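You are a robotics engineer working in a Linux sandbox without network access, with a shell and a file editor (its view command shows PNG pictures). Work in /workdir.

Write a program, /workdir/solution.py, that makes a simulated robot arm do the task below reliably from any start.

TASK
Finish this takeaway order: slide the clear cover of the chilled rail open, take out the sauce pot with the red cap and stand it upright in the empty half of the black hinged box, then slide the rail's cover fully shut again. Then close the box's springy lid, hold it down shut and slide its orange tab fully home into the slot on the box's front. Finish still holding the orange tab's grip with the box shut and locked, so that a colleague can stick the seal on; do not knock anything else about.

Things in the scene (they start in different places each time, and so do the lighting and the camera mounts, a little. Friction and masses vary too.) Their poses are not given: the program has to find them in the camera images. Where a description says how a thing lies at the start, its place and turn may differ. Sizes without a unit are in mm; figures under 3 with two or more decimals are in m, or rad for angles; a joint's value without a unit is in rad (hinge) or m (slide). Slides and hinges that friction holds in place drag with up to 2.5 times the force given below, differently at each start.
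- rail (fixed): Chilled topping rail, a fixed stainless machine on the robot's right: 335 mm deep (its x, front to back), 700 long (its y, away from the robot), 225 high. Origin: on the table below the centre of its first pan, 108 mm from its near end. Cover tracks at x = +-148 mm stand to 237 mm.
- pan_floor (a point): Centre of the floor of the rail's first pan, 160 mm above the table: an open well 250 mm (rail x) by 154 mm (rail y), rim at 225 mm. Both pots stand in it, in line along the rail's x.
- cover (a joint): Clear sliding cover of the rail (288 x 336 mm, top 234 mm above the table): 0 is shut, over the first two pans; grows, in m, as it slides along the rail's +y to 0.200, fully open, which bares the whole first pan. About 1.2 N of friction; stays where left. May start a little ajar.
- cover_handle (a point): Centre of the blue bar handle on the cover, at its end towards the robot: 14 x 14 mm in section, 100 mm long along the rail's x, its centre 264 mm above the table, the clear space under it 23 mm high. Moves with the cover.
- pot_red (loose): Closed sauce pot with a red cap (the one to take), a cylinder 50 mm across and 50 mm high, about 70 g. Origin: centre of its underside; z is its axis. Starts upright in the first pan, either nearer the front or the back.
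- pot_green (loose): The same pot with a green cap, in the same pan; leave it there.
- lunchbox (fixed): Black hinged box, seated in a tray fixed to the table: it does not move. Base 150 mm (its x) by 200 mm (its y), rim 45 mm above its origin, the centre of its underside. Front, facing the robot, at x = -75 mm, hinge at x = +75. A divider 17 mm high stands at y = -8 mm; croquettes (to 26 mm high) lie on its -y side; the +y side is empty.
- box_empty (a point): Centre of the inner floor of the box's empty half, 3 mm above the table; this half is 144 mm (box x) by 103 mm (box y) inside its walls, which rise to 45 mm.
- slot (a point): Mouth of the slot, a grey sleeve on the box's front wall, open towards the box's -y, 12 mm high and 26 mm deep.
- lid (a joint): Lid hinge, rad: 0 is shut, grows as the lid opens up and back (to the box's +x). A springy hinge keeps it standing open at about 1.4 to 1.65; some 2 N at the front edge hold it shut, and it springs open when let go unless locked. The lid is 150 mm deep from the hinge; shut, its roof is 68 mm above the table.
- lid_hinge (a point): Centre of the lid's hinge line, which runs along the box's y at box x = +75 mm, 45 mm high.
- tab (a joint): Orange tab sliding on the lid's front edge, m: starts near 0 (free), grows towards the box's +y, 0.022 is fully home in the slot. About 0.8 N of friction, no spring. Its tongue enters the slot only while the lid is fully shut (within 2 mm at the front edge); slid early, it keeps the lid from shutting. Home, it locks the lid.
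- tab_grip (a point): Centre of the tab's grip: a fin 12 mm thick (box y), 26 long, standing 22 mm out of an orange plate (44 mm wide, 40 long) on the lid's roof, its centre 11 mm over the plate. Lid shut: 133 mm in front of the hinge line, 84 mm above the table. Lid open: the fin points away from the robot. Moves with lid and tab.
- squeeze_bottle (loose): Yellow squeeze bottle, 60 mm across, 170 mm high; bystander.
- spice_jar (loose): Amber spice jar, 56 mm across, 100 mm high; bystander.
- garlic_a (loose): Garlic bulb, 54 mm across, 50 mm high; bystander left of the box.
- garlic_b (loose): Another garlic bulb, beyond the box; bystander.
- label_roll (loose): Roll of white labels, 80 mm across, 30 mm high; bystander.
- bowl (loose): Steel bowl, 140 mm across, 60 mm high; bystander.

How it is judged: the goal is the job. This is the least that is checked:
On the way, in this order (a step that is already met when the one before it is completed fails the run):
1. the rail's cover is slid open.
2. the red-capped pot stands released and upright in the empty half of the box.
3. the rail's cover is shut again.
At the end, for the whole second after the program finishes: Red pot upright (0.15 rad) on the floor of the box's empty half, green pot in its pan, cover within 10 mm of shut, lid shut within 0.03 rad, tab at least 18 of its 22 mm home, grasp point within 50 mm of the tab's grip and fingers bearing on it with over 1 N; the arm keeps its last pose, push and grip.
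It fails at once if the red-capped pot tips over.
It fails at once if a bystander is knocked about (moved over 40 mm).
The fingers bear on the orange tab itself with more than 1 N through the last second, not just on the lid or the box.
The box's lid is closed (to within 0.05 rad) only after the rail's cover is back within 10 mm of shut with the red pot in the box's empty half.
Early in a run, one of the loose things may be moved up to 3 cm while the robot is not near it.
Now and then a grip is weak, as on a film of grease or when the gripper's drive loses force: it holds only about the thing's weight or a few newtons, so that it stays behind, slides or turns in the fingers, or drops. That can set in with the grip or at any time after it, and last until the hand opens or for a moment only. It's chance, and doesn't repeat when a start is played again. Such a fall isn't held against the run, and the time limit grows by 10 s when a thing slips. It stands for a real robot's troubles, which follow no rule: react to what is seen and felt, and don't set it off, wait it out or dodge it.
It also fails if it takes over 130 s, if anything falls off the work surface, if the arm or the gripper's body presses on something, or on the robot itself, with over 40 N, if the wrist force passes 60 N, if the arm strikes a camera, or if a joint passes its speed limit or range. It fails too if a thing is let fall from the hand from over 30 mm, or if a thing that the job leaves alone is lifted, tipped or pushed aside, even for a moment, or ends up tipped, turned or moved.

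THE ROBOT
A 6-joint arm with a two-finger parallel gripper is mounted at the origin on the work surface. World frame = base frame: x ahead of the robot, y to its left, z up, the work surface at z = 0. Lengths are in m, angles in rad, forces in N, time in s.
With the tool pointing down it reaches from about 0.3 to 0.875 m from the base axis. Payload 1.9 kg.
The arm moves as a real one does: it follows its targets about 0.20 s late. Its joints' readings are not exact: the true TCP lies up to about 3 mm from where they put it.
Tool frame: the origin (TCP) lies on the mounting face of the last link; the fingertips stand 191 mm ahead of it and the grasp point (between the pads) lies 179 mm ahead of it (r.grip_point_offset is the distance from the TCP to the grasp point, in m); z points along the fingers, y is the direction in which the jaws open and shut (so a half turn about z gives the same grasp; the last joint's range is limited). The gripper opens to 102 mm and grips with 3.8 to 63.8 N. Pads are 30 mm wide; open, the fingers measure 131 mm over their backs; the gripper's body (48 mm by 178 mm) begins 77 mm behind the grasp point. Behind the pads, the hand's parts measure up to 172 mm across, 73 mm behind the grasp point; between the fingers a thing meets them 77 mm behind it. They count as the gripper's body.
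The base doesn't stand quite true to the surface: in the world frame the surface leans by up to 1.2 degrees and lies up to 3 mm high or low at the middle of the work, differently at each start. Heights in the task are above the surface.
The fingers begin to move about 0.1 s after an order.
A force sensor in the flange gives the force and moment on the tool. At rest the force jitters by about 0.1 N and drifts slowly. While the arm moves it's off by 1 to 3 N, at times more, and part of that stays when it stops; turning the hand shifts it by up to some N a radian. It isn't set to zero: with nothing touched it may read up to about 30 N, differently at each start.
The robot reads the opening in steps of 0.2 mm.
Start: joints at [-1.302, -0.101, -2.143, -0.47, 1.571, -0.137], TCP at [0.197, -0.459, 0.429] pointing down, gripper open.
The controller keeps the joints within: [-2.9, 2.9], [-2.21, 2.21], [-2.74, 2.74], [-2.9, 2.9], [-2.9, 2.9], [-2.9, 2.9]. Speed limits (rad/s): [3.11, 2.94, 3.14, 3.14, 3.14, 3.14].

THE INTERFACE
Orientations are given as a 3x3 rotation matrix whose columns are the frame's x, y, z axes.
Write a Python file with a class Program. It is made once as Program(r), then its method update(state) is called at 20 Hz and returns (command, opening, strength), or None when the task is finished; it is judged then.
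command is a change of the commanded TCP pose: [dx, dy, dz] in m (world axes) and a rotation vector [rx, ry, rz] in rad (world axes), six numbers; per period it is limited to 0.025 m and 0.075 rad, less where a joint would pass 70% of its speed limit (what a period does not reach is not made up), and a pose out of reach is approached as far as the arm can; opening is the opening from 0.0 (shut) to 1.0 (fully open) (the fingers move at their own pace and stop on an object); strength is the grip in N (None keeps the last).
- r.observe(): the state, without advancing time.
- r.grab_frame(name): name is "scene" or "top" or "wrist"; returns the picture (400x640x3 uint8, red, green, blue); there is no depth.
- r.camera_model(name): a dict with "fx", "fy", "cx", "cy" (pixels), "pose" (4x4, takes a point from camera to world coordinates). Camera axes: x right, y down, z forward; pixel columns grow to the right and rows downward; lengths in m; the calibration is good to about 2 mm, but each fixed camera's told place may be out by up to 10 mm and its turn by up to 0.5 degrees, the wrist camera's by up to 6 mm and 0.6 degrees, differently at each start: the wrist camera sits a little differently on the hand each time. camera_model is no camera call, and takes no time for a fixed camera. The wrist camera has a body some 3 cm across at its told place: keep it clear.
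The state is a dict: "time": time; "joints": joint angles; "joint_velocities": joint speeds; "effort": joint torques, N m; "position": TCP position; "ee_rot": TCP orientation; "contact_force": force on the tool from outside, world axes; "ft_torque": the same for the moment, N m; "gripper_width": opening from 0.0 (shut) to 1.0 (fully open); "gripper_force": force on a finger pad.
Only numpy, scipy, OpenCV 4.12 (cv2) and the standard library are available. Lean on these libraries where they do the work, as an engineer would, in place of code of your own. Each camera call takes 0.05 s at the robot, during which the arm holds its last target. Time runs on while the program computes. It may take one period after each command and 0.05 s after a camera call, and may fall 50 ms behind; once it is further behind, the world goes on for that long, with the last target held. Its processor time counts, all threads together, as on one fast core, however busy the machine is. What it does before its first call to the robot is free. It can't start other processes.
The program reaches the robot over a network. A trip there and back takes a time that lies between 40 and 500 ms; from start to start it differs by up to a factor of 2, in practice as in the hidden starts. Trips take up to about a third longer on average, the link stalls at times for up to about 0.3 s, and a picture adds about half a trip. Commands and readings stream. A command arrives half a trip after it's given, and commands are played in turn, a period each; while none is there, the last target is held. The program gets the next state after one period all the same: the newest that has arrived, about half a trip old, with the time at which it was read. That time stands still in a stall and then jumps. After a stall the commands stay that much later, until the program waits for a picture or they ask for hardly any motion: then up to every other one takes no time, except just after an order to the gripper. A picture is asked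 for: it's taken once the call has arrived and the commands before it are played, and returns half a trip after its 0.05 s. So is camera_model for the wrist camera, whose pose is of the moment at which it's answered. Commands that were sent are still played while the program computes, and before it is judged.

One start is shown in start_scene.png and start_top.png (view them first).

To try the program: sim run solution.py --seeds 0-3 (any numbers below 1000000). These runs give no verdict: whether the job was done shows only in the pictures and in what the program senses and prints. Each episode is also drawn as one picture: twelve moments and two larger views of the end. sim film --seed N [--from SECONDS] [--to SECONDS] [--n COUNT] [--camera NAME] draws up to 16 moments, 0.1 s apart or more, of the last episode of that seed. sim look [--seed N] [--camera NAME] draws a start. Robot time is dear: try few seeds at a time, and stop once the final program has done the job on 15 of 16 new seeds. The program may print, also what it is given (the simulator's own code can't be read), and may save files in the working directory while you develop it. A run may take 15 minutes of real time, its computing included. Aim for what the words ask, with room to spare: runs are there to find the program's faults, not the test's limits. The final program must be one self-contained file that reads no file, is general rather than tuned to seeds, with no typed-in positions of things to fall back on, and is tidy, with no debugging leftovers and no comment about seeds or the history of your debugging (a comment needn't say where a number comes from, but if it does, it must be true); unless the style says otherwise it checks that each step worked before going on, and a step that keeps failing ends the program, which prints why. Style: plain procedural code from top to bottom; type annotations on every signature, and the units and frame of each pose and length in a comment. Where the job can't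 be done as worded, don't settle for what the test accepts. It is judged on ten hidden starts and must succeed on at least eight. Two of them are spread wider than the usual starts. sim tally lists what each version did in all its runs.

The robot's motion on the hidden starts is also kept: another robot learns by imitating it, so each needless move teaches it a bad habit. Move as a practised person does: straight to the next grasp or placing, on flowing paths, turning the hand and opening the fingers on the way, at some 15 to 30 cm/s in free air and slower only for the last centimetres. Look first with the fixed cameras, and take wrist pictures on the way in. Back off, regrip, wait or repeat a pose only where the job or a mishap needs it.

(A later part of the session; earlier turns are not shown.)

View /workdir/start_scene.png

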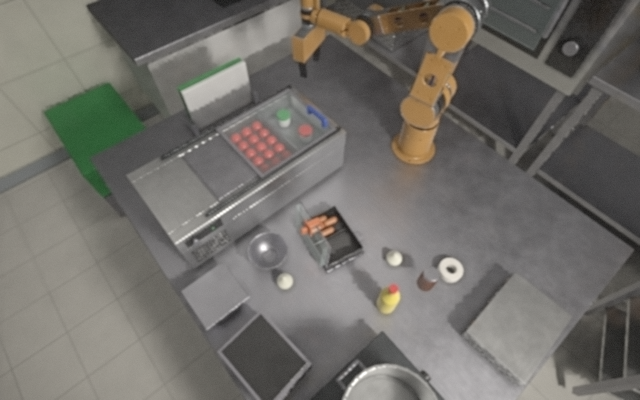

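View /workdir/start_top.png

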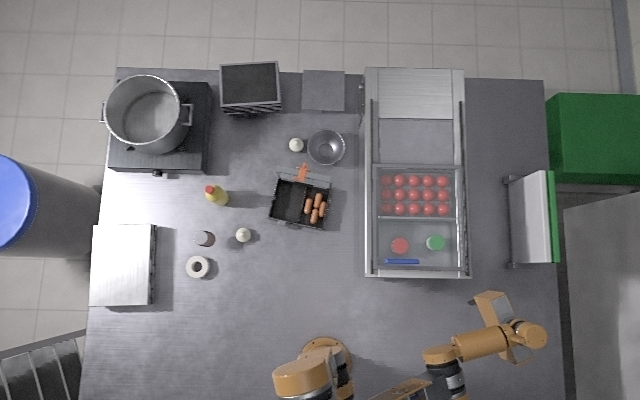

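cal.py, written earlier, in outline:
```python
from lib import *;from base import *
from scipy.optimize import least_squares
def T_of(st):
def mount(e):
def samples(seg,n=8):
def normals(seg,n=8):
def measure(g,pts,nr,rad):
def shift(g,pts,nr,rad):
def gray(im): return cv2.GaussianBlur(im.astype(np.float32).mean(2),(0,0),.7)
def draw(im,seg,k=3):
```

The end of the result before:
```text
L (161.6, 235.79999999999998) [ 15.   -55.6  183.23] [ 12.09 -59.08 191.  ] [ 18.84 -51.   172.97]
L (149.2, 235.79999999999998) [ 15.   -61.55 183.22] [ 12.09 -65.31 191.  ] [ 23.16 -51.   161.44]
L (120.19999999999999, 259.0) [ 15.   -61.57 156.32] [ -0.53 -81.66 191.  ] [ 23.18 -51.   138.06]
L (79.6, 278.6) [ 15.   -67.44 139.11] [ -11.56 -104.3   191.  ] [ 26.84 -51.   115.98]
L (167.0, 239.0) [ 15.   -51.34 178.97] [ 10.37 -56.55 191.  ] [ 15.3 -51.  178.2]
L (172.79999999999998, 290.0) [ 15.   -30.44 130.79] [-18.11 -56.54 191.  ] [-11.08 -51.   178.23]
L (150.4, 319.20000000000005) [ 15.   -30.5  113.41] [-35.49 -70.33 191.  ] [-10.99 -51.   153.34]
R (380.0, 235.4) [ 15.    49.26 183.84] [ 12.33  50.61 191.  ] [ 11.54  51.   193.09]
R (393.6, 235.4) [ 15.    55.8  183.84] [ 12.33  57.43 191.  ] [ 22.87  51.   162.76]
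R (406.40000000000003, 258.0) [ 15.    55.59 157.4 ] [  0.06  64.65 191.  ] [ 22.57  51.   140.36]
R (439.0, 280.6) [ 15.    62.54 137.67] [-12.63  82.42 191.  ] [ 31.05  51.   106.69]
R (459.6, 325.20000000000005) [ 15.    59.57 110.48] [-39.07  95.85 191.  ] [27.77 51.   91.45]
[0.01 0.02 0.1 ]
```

```bash
cd /workdir; cat > cal2.py <<'E'
from cal import *
def fseg(g):
    w,yi,yo,zk,y2,z2,y3,wp,zp0,zp1,xb=g[:11];s=[]
    R=np.array([[w,yi,191],[w,yo,191],[w,yo,zk],[w,y2,z2],[w,y3,z2-22]]);L=R*[1,-1,1]
    s+=[R[i:i+2] for i in range(4)]+[L[i:i+2][::-1] for i in range(4)]
    s+=[[[wp,-51,zp1],[-wp,-51,zp1]],[[-wp,-51,zp1],[-wp,-51,zp0]]]
    s+=[[[xb,-25,102.4],[xb,25,102.4]]]
    return np.array(s,float)/1e3
g0=np.array([14,54.5,61,163,68,143,66,13,165,190,24.])
def pix(g,e): return project(dict(CAM,pose=mount(e)),fseg(g))
G=[gray(o['wrist'][0]) for o in P];N=len(P)
E=np.zeros((N,6));g=g0.copy()
for it,rad in enumerate([0,8,4,3,2,2]):
    tg=[];nr=[]
    for i in range(N):
        s=pix(g,E[i]);p=samples(s);n=normals(s)
        if rad==0:
            t=p.copy()
            for sl in (np.r_[0:32],np.r_[32:80]): t[sl]+=shift(G[i],p[sl],n[sl],22)
            t[80:]+=n[80:]*measure(G[i] if 0 else gray(np.dstack([255-np.clip(4*(P[i]['wrist'][0][...,0].astype(int)-P[i]['wrist'][0][...,2]),0,255)]*3)),p[80:],n[80:],45)[0][:,None]
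        else:
            t=p+n*measure(G[i],p,n,rad)[0][:,None]
            t[80:]=p[80:]+n[80:]*measure(gray(np.dstack([255-np.clip(4*(P[i]['wrist'][0][...,0].astype(int)-P[i]['wrist'][0][...,2]),0,255)]*3)),p[80:],n[80:],rad+2)[0][:,None]
        tg.append(t);nr.append(n)
    def res(x):
        e=x[11:].reshape(N,6)
        return np.r_[np.concatenate([((samples(pix(x[:11],e[i]))-tg[i])*nr[i]).sum(1)/.6 for i in range(N)]),(e/[3,3,3,.3,.3,.3]).ravel()*.7,(x[:11]-g0)/(3 if rad else .3)]
    r=least_squares(res,np.r_[g,E.ravel()],loss='soft_l1');g=r.x[:11];E=r.x[11:].reshape(N,6);print(g,np.median(abs(r.fun))*.6)
print(E,E.mean(0));print((r.fun[:88*N].reshape(N,11,8)*.6).mean(2))
save('a',mont([draw(P[i]['wrist'][0],pix(g,E[i]))[620:1100,200:1500] for i in (0,2,5,8)],1))
E
python3 cal2.py
```

View /workdir/d/a.png

```text
[ 14.24  54.52  60.81 163.08  67.94 143.79  66.02  12.87 165.03 190.3   17.31] 0.22367353394510694
[ 15.08  53.9   60.22 163.19  67.23 143.22  64.78  14.1  167.26 190.32  18.63] 0.06357143551404265
[ 15.29  54.5   60.14 163.21  67.12 143.26  64.67  13.97 165.02 190.5   18.9 ] 0.05974067316243336
[ 15.28  54.5   60.15 163.21  67.13 143.26  64.68  13.97 165.01 190.47  18.88] 0.05701946065330959
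[ 15.29  54.5   60.14 163.18  67.12 143.26  64.67  13.97 165.   190.49  18.9 ] 0.0556930887050322
[ 15.3   54.5   60.14 163.18  67.12 143.25  64.66  13.97 165.   190.5   18.91] 0.058711181107485313
[[ 2.71 -3.16  4.49 -0.49 -0.09  0.18]
 [ 4.07 -1.05  2.03  0.23 -0.17 -0.26]
 [ 1.57  3.42  3.41 -0.15  0.02  0.14]
 [-1.24 -1.64  4.83 -0.4   0.11 -0.06]
 [-2.61 -0.71 -3.06 -0.26  0.32  0.29]
 [-5.21 -2.53 -0.93 -0.14  0.14 -0.3 ]
 [-0.64 -2.43  6.86 -0.2   0.07  0.18]
 [-1.16  1.55  3.34 -0.02  0.3   0.29]
 [ 0.82  2.    3.89  0.29 -0.03 -0.28]
 [ 4.03 -1.18  0.54  0.39 -0.02 -0.  ]
 [ 2.96  2.51 -0.31 -0.39 -0.09  0.09]
 [ 0.32 -2.57  4.73  0.09 -0.49  0.03]] [ 0.47 -0.48  2.49 -0.09  0.01  0.02]
[[-0.03  0.12 -0.05 -0.02  0.07 -0.01 -0.11  0.03 -0.1   0.02  0.05]
 [ 0.02  0.05 -0.08  0.02 -0.06  0.06 -0.   -0.17 -0.01  0.02  0.03]
 [ 0.    0.01 -0.02  0.02 -0.04 -0.02 -0.13  0.    0.05 -0.1   0.01]
 [ 0.03  0.01 -0.02 -0.02 -0.06  0.09  0.01  0.01  0.05  0.05 -0.  ]
 [ 0.01 -0.25  0.17  0.02  0.03 -0.1   0.15  0.04  0.09  0.04 -0.11]
 [-0.04 -0.2   0.32 -0.06 -0.04 -0.11  0.18  0.01  0.09 -0.02 -0.11]
 [-0.02  0.1  -0.05 -0.03  0.08  0.03 -0.11  0.03 -0.06  0.04  0.04]
 [-0.01  0.    0.03 -0.02 -0.02  0.01  0.06 -0.04  0.02 -0.02 -0.01]
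 [ 0.04  0.02 -0.08  0.05 -0.01 -0.   -0.15 -0.   -0.02 -0.05  0.04]
 [-0.04 -0.02  0.04 -0.    0.03  0.09 -0.06 -0.01 -0.04  0.06  0.01]
 [ 0.02  0.04 -0.04 -0.    0.03 -0.   -0.05  0.03 -0.05  0.05  0.04]
 [-0.04  0.07 -0.   -0.02 -0.01 -0.02 -0.08  0.   -0.03 -0.09  0.03]]
```

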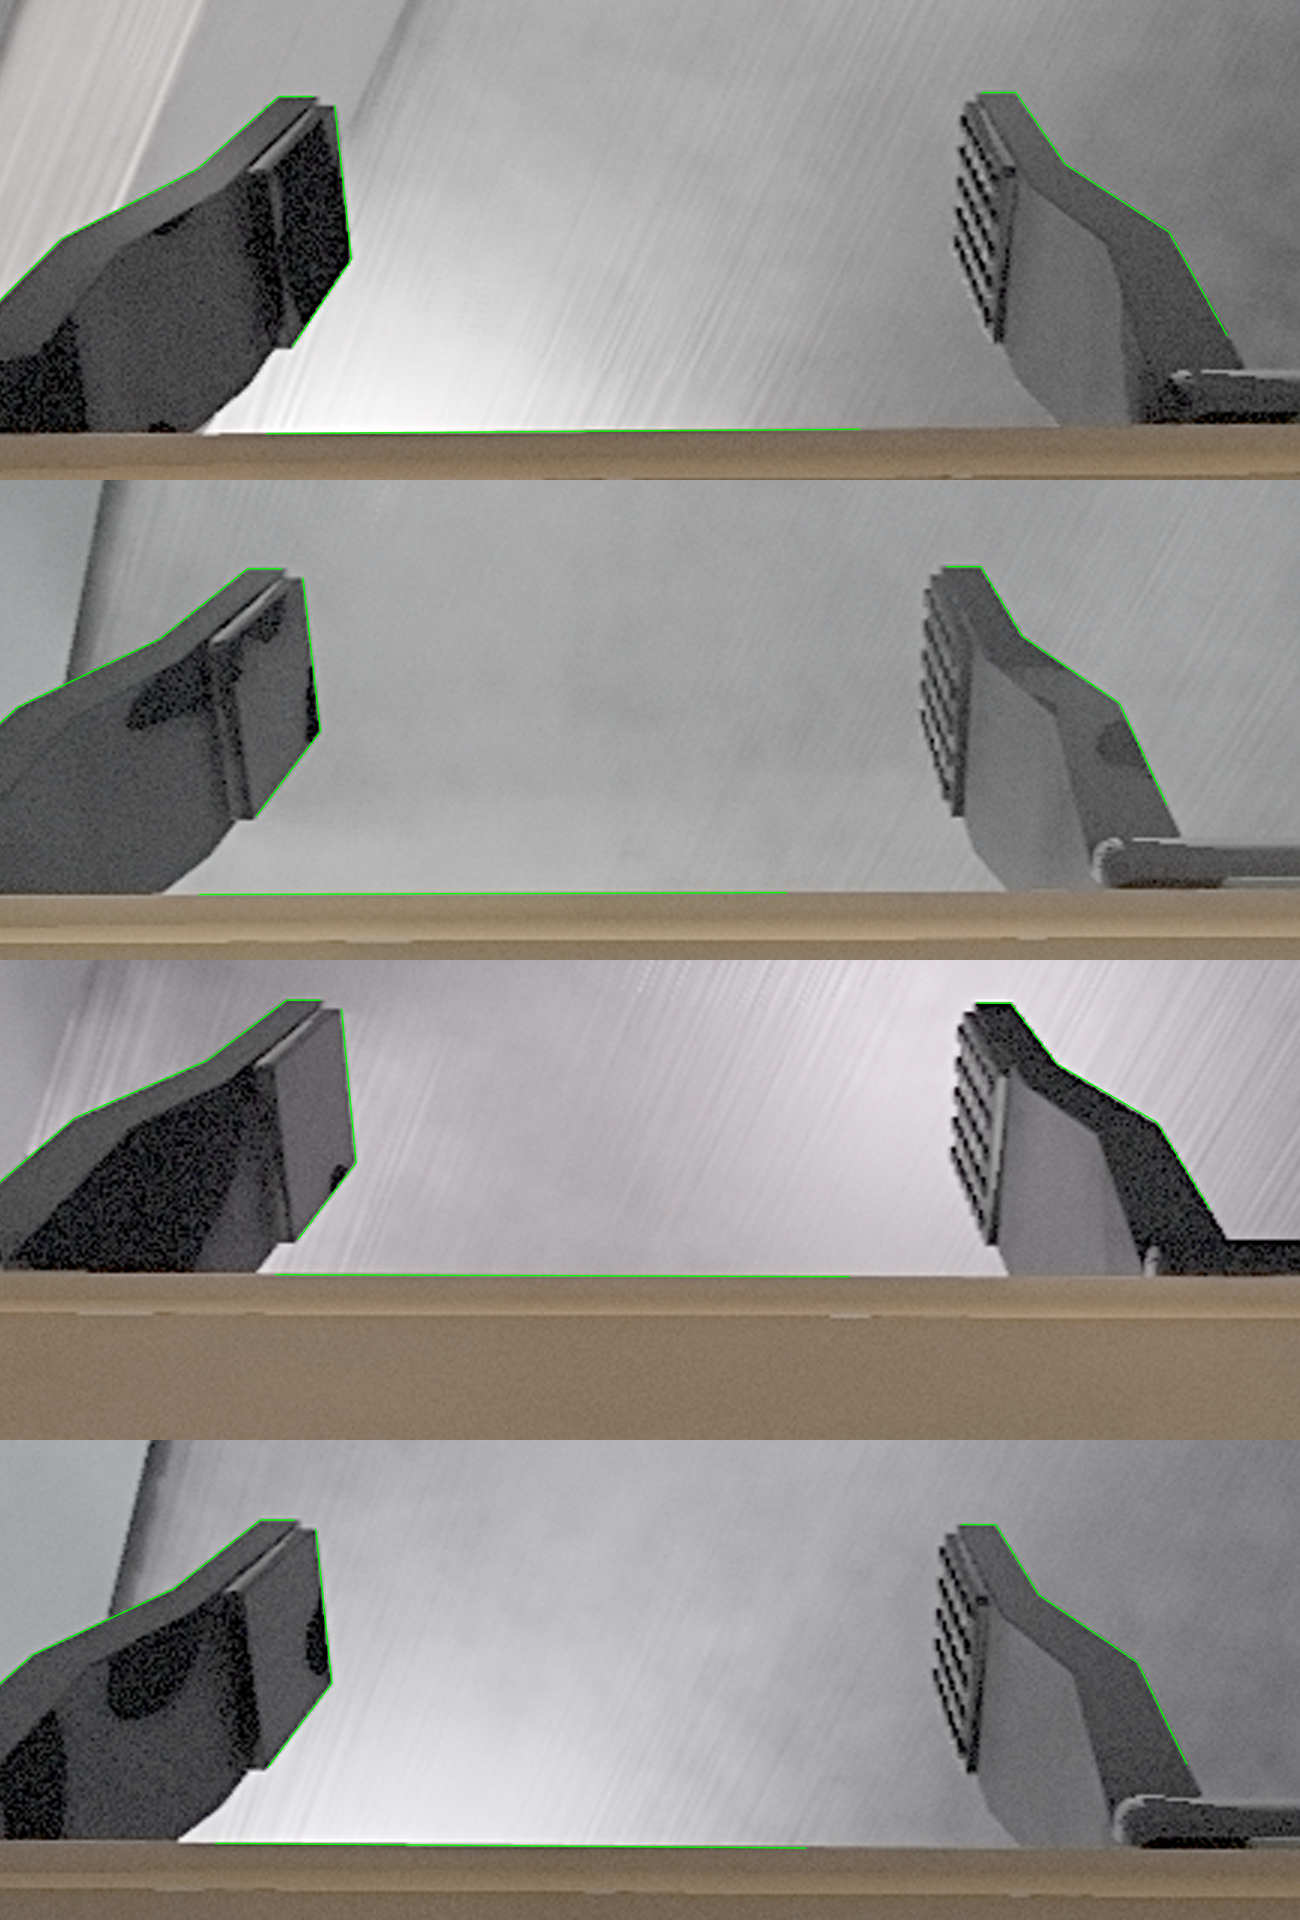

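```bash
cd /workdir; cat > cal3.py <<'E'
from cal import *
import itertools
log,pics=pickle.load(open('d/tour.pkl','rb'));W=[p for p in pics if p[0]=='wrist']
V=[W[i] for i in (3,4,5,6,7,8,9,10)]
HT=[v[3]['pose']@np.linalg.inv(M0) for v in V]
def boxes(g):
    d0,d1,h0,ys,ds,hb,t0,t1,ty0,ty1,th0,th1=g
    B=[((120.5,145.5),(-6,6),(28,49.5)),((d0,d1),(-22,22),(h0,28)),((ds,d1),(-ys,ys),(hb,h0)),((t0,t1),(ty0,ty1),(th0,th1))]
    return np.array([list(itertools.product(*b)) for b in B])/1e3
g0=np.array([117,157,24,12,153,-20,157,163,10,30,-20,-14.])
def world(x,p): return p@(Rot.from_rotvec([x[4],x[5],0]).as_matrix()@rz(x[3])).T+x[:3]
def lidp(x,c):
    d,y,h=c[...,0],c[...,1],c[...,2];a=x[6]
    return world(x,np.stack([.075-d*np.cos(a)+h*np.sin(a),y+x[7],.045+d*np.sin(a)+h*np.cos(a)],-1))
RIM=np.array([[[-75,100,45],[70,100,45]],[[70,-100,45],[-75,-100,45]],[[-75,-100,45],[-75,0,45]],[[-75,0,45],[-75,100,45]]])/1e3
def cam(i,e): return dict(CAM,pose=HT[i]@mount(e),fx=CAM['fx']*(1+e[6]/100),fy=CAM['fy']*(1+e[6]/100))
def outline(px):
    H=[cv2.convexHull(p.astype(np.float32),returnPoints=False)[:,0] for p in px];out=[]
    for b,h in enumerate(H):
        for i,j in zip(h,np.roll(h,-1)):
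            L=np.linalg.norm(px[b,j]-px[b,i]);d=(px[b,j]-px[b,i])/L;n=np.array([d[1],-d[0]])
            for u in np.arange(2.5,L-2.5,2.5)/L:
                p=px[b,i]*(1-u)+px[b,j]*u
                if 4<p[0]<636 and 4<p[1]<340 and all(cv2.pointPolygonTest(px[c,H[c]].astype(np.float32),tuple(p+n*2),True)<-1.5 for c in range(len(H)) if c!=b): out.append((b*8+i,b*8+j,u,*n))
    return np.array(out).reshape(-1,5)
def pts(px,o): p=px.reshape(-1,2);return p[o[:,0].astype(int)]*(1-o[:,2:3])+p[o[:,1].astype(int)]*o[:,2:3]
G=[gray(v[2]) for v in V];O=[cv2.GaussianBlur(v[2][...,1].astype(np.float32)-v[2][...,0],(0,0),.7) for v in V]
e0=np.array([2.71,-3.16,4.49,-.49,-.09,.18,0]);x0=np.array([.486,.234,0,.209,0,0,1.5,0]);X=np.r_[x0,e0,g0]
for rad in [0,8,5,3,3,2,2,2]:
    D=[]
    for i in range(len(V)):
        c=cam(i,X[8:15]);s=project(c,world(X,RIM));p=samples(s,14);n=normals(s,14)
        px=project(c,lidp(X,boxes(X[15:])));o=outline(px);q=pts(px,o)
        if rad==0: t=p+shift(G[i],p,n,30);u=q+shift(O[i],q,o[:,3:],40) if len(q)>30 else q;w=np.ones(len(p));wu=np.ones(len(q))*(len(q)>30)
        else:
            a,m=measure(G[i],p,n,rad);t=p+n*a[:,None];w=np.clip(m/12,0,1)
            if len(q): a,m=measure(O[i],q,o[:,3:],rad);u=q+o[:,3:]*a[:,None];wu=np.clip(m/15,0,1)
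            else: u=q;wu=np.ones(0)
        if i in(6,4): w*=0
        D.append((t,n,w,o,u,wu))
    def parts(X):
        r=[]
        for i,(t,n,w,o,u,wu) in enumerate(D):
            c=cam(i,X[8:15]);r+=[((samples(project(c,world(X,RIM)),14)-t)*n).sum(1)*w,((pts(project(c,lidp(X,boxes(X[15:]))),o)-u)*o[:,3:]).sum(1)*wu]
        return r
    def res(X): return np.r_[np.concatenate(parts(X))/.5,(X[8:15]-e0)/np.array([1,1,1,.2,.2,.2,.3])/(1 if 0<rad<5 else .03),(X[15:]-g0)/(3 if rad else .1),X[4:6]/.01]
    r=least_squares(res,X,loss='cauchy' if 0<rad<5 else 'soft_l1',x_scale='jac');X=r.x;print(X[:8]*1e3,X[8:15],X[15:])
print([round(float(np.median(abs(a))),2) for a in parts(X) if len(a)])
ims=[]
for i,v in enumerate(V):
    c=cam(i,X[8:15]);px=project(c,lidp(X,boxes(X[15:])));q=pts(px,outline(px))
    ims.append(draw(v[2],np.r_[project(c,world(X,RIM)),np.stack([q,q+.3],1)],2)[:700,340:1000])
save('a',mont(ims,3))
E
python3 cal3.py
```

View /workdir/d/a.png

```text
[ 492.73  236.75    5.76  208.83    6.33  -16.4  1504.13    1.01] [ 2.84 -3.59  4.37 -0.49 -0.08  0.24 -0.64] [119.12 157.97  24.77  11.53 152.5  -17.83 157.05 163.06   9.97  29.13 -18.12 -12.41]
[ 489.52  234.91    2.42  218.85    6.13   17.63 1475.69    1.52] [ 2.72 -3.14  4.11 -0.64 -0.08  0.19 -0.16] [123.43 160.45  24.04  10.99 157.46 -15.31 157.28 164.95  10.63  28.96 -15.46  -9.6 ]
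[ 489.5   234.83    2.54  219.65    6.26   18.98 1473.8     1.62] [ 2.72 -3.13  4.08 -0.64 -0.09  0.19 -0.08] [121.81 160.39  23.97  10.98 157.33 -15.25 156.92 164.85  10.84  29.09 -15.39  -9.54]
[ 491.7   234.42    2.18  220.28    5.63   -0.26 1482.28    0.92] [-0.03 -2.56  2.64 -0.63  0.63  0.27  0.23] [120.56 159.93  23.94  10.98 156.72 -15.1  156.57 163.94  10.88  29.15 -15.41  -9.19]
[ 491.87  234.54    2.09  220.38    5.43   -1.25 1482.82    0.76] [ 0.14 -2.4   2.05 -0.59  0.64  0.28  0.51] [120.62 159.97  23.92  10.99 156.84 -15.13 156.67 164.03  10.87  29.16 -15.42  -9.19]
[ 491.83  234.66    2.18  220.54    5.94   -1.17 1483.35    0.76] [ 0.4  -2.27  1.81 -0.54  0.61  0.28  0.6 ] [120.54 159.93  23.94  10.99 156.81 -15.12 156.62 164.03  10.86  29.16 -15.4   -9.2 ]
[ 491.87  234.69    2.17  220.5     6.02   -1.41 1483.45    0.75] [ 0.4  -2.27  1.75 -0.54  0.61  0.28  0.63] [120.54 159.93  23.94  10.99 156.8  -15.12 156.6  164.01  10.87  29.16 -15.4   -9.19]
[ 491.83  234.7     2.19  220.55    6.05   -1.14 1483.4     0.76] [ 0.44 -2.28  1.79 -0.54  0.6   0.28  0.61] [120.53 159.92  23.94  10.99 156.79 -15.13 156.61 164.02  10.87  29.16 -15.4   -9.2 ]
[0.26, 0.21, 0.12, 0.23, 0.41, 0.19, 0.33, 0.15, 0.0, 0.17, 0.38, 0.0, 0.15, 0.35, 0.33]
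```

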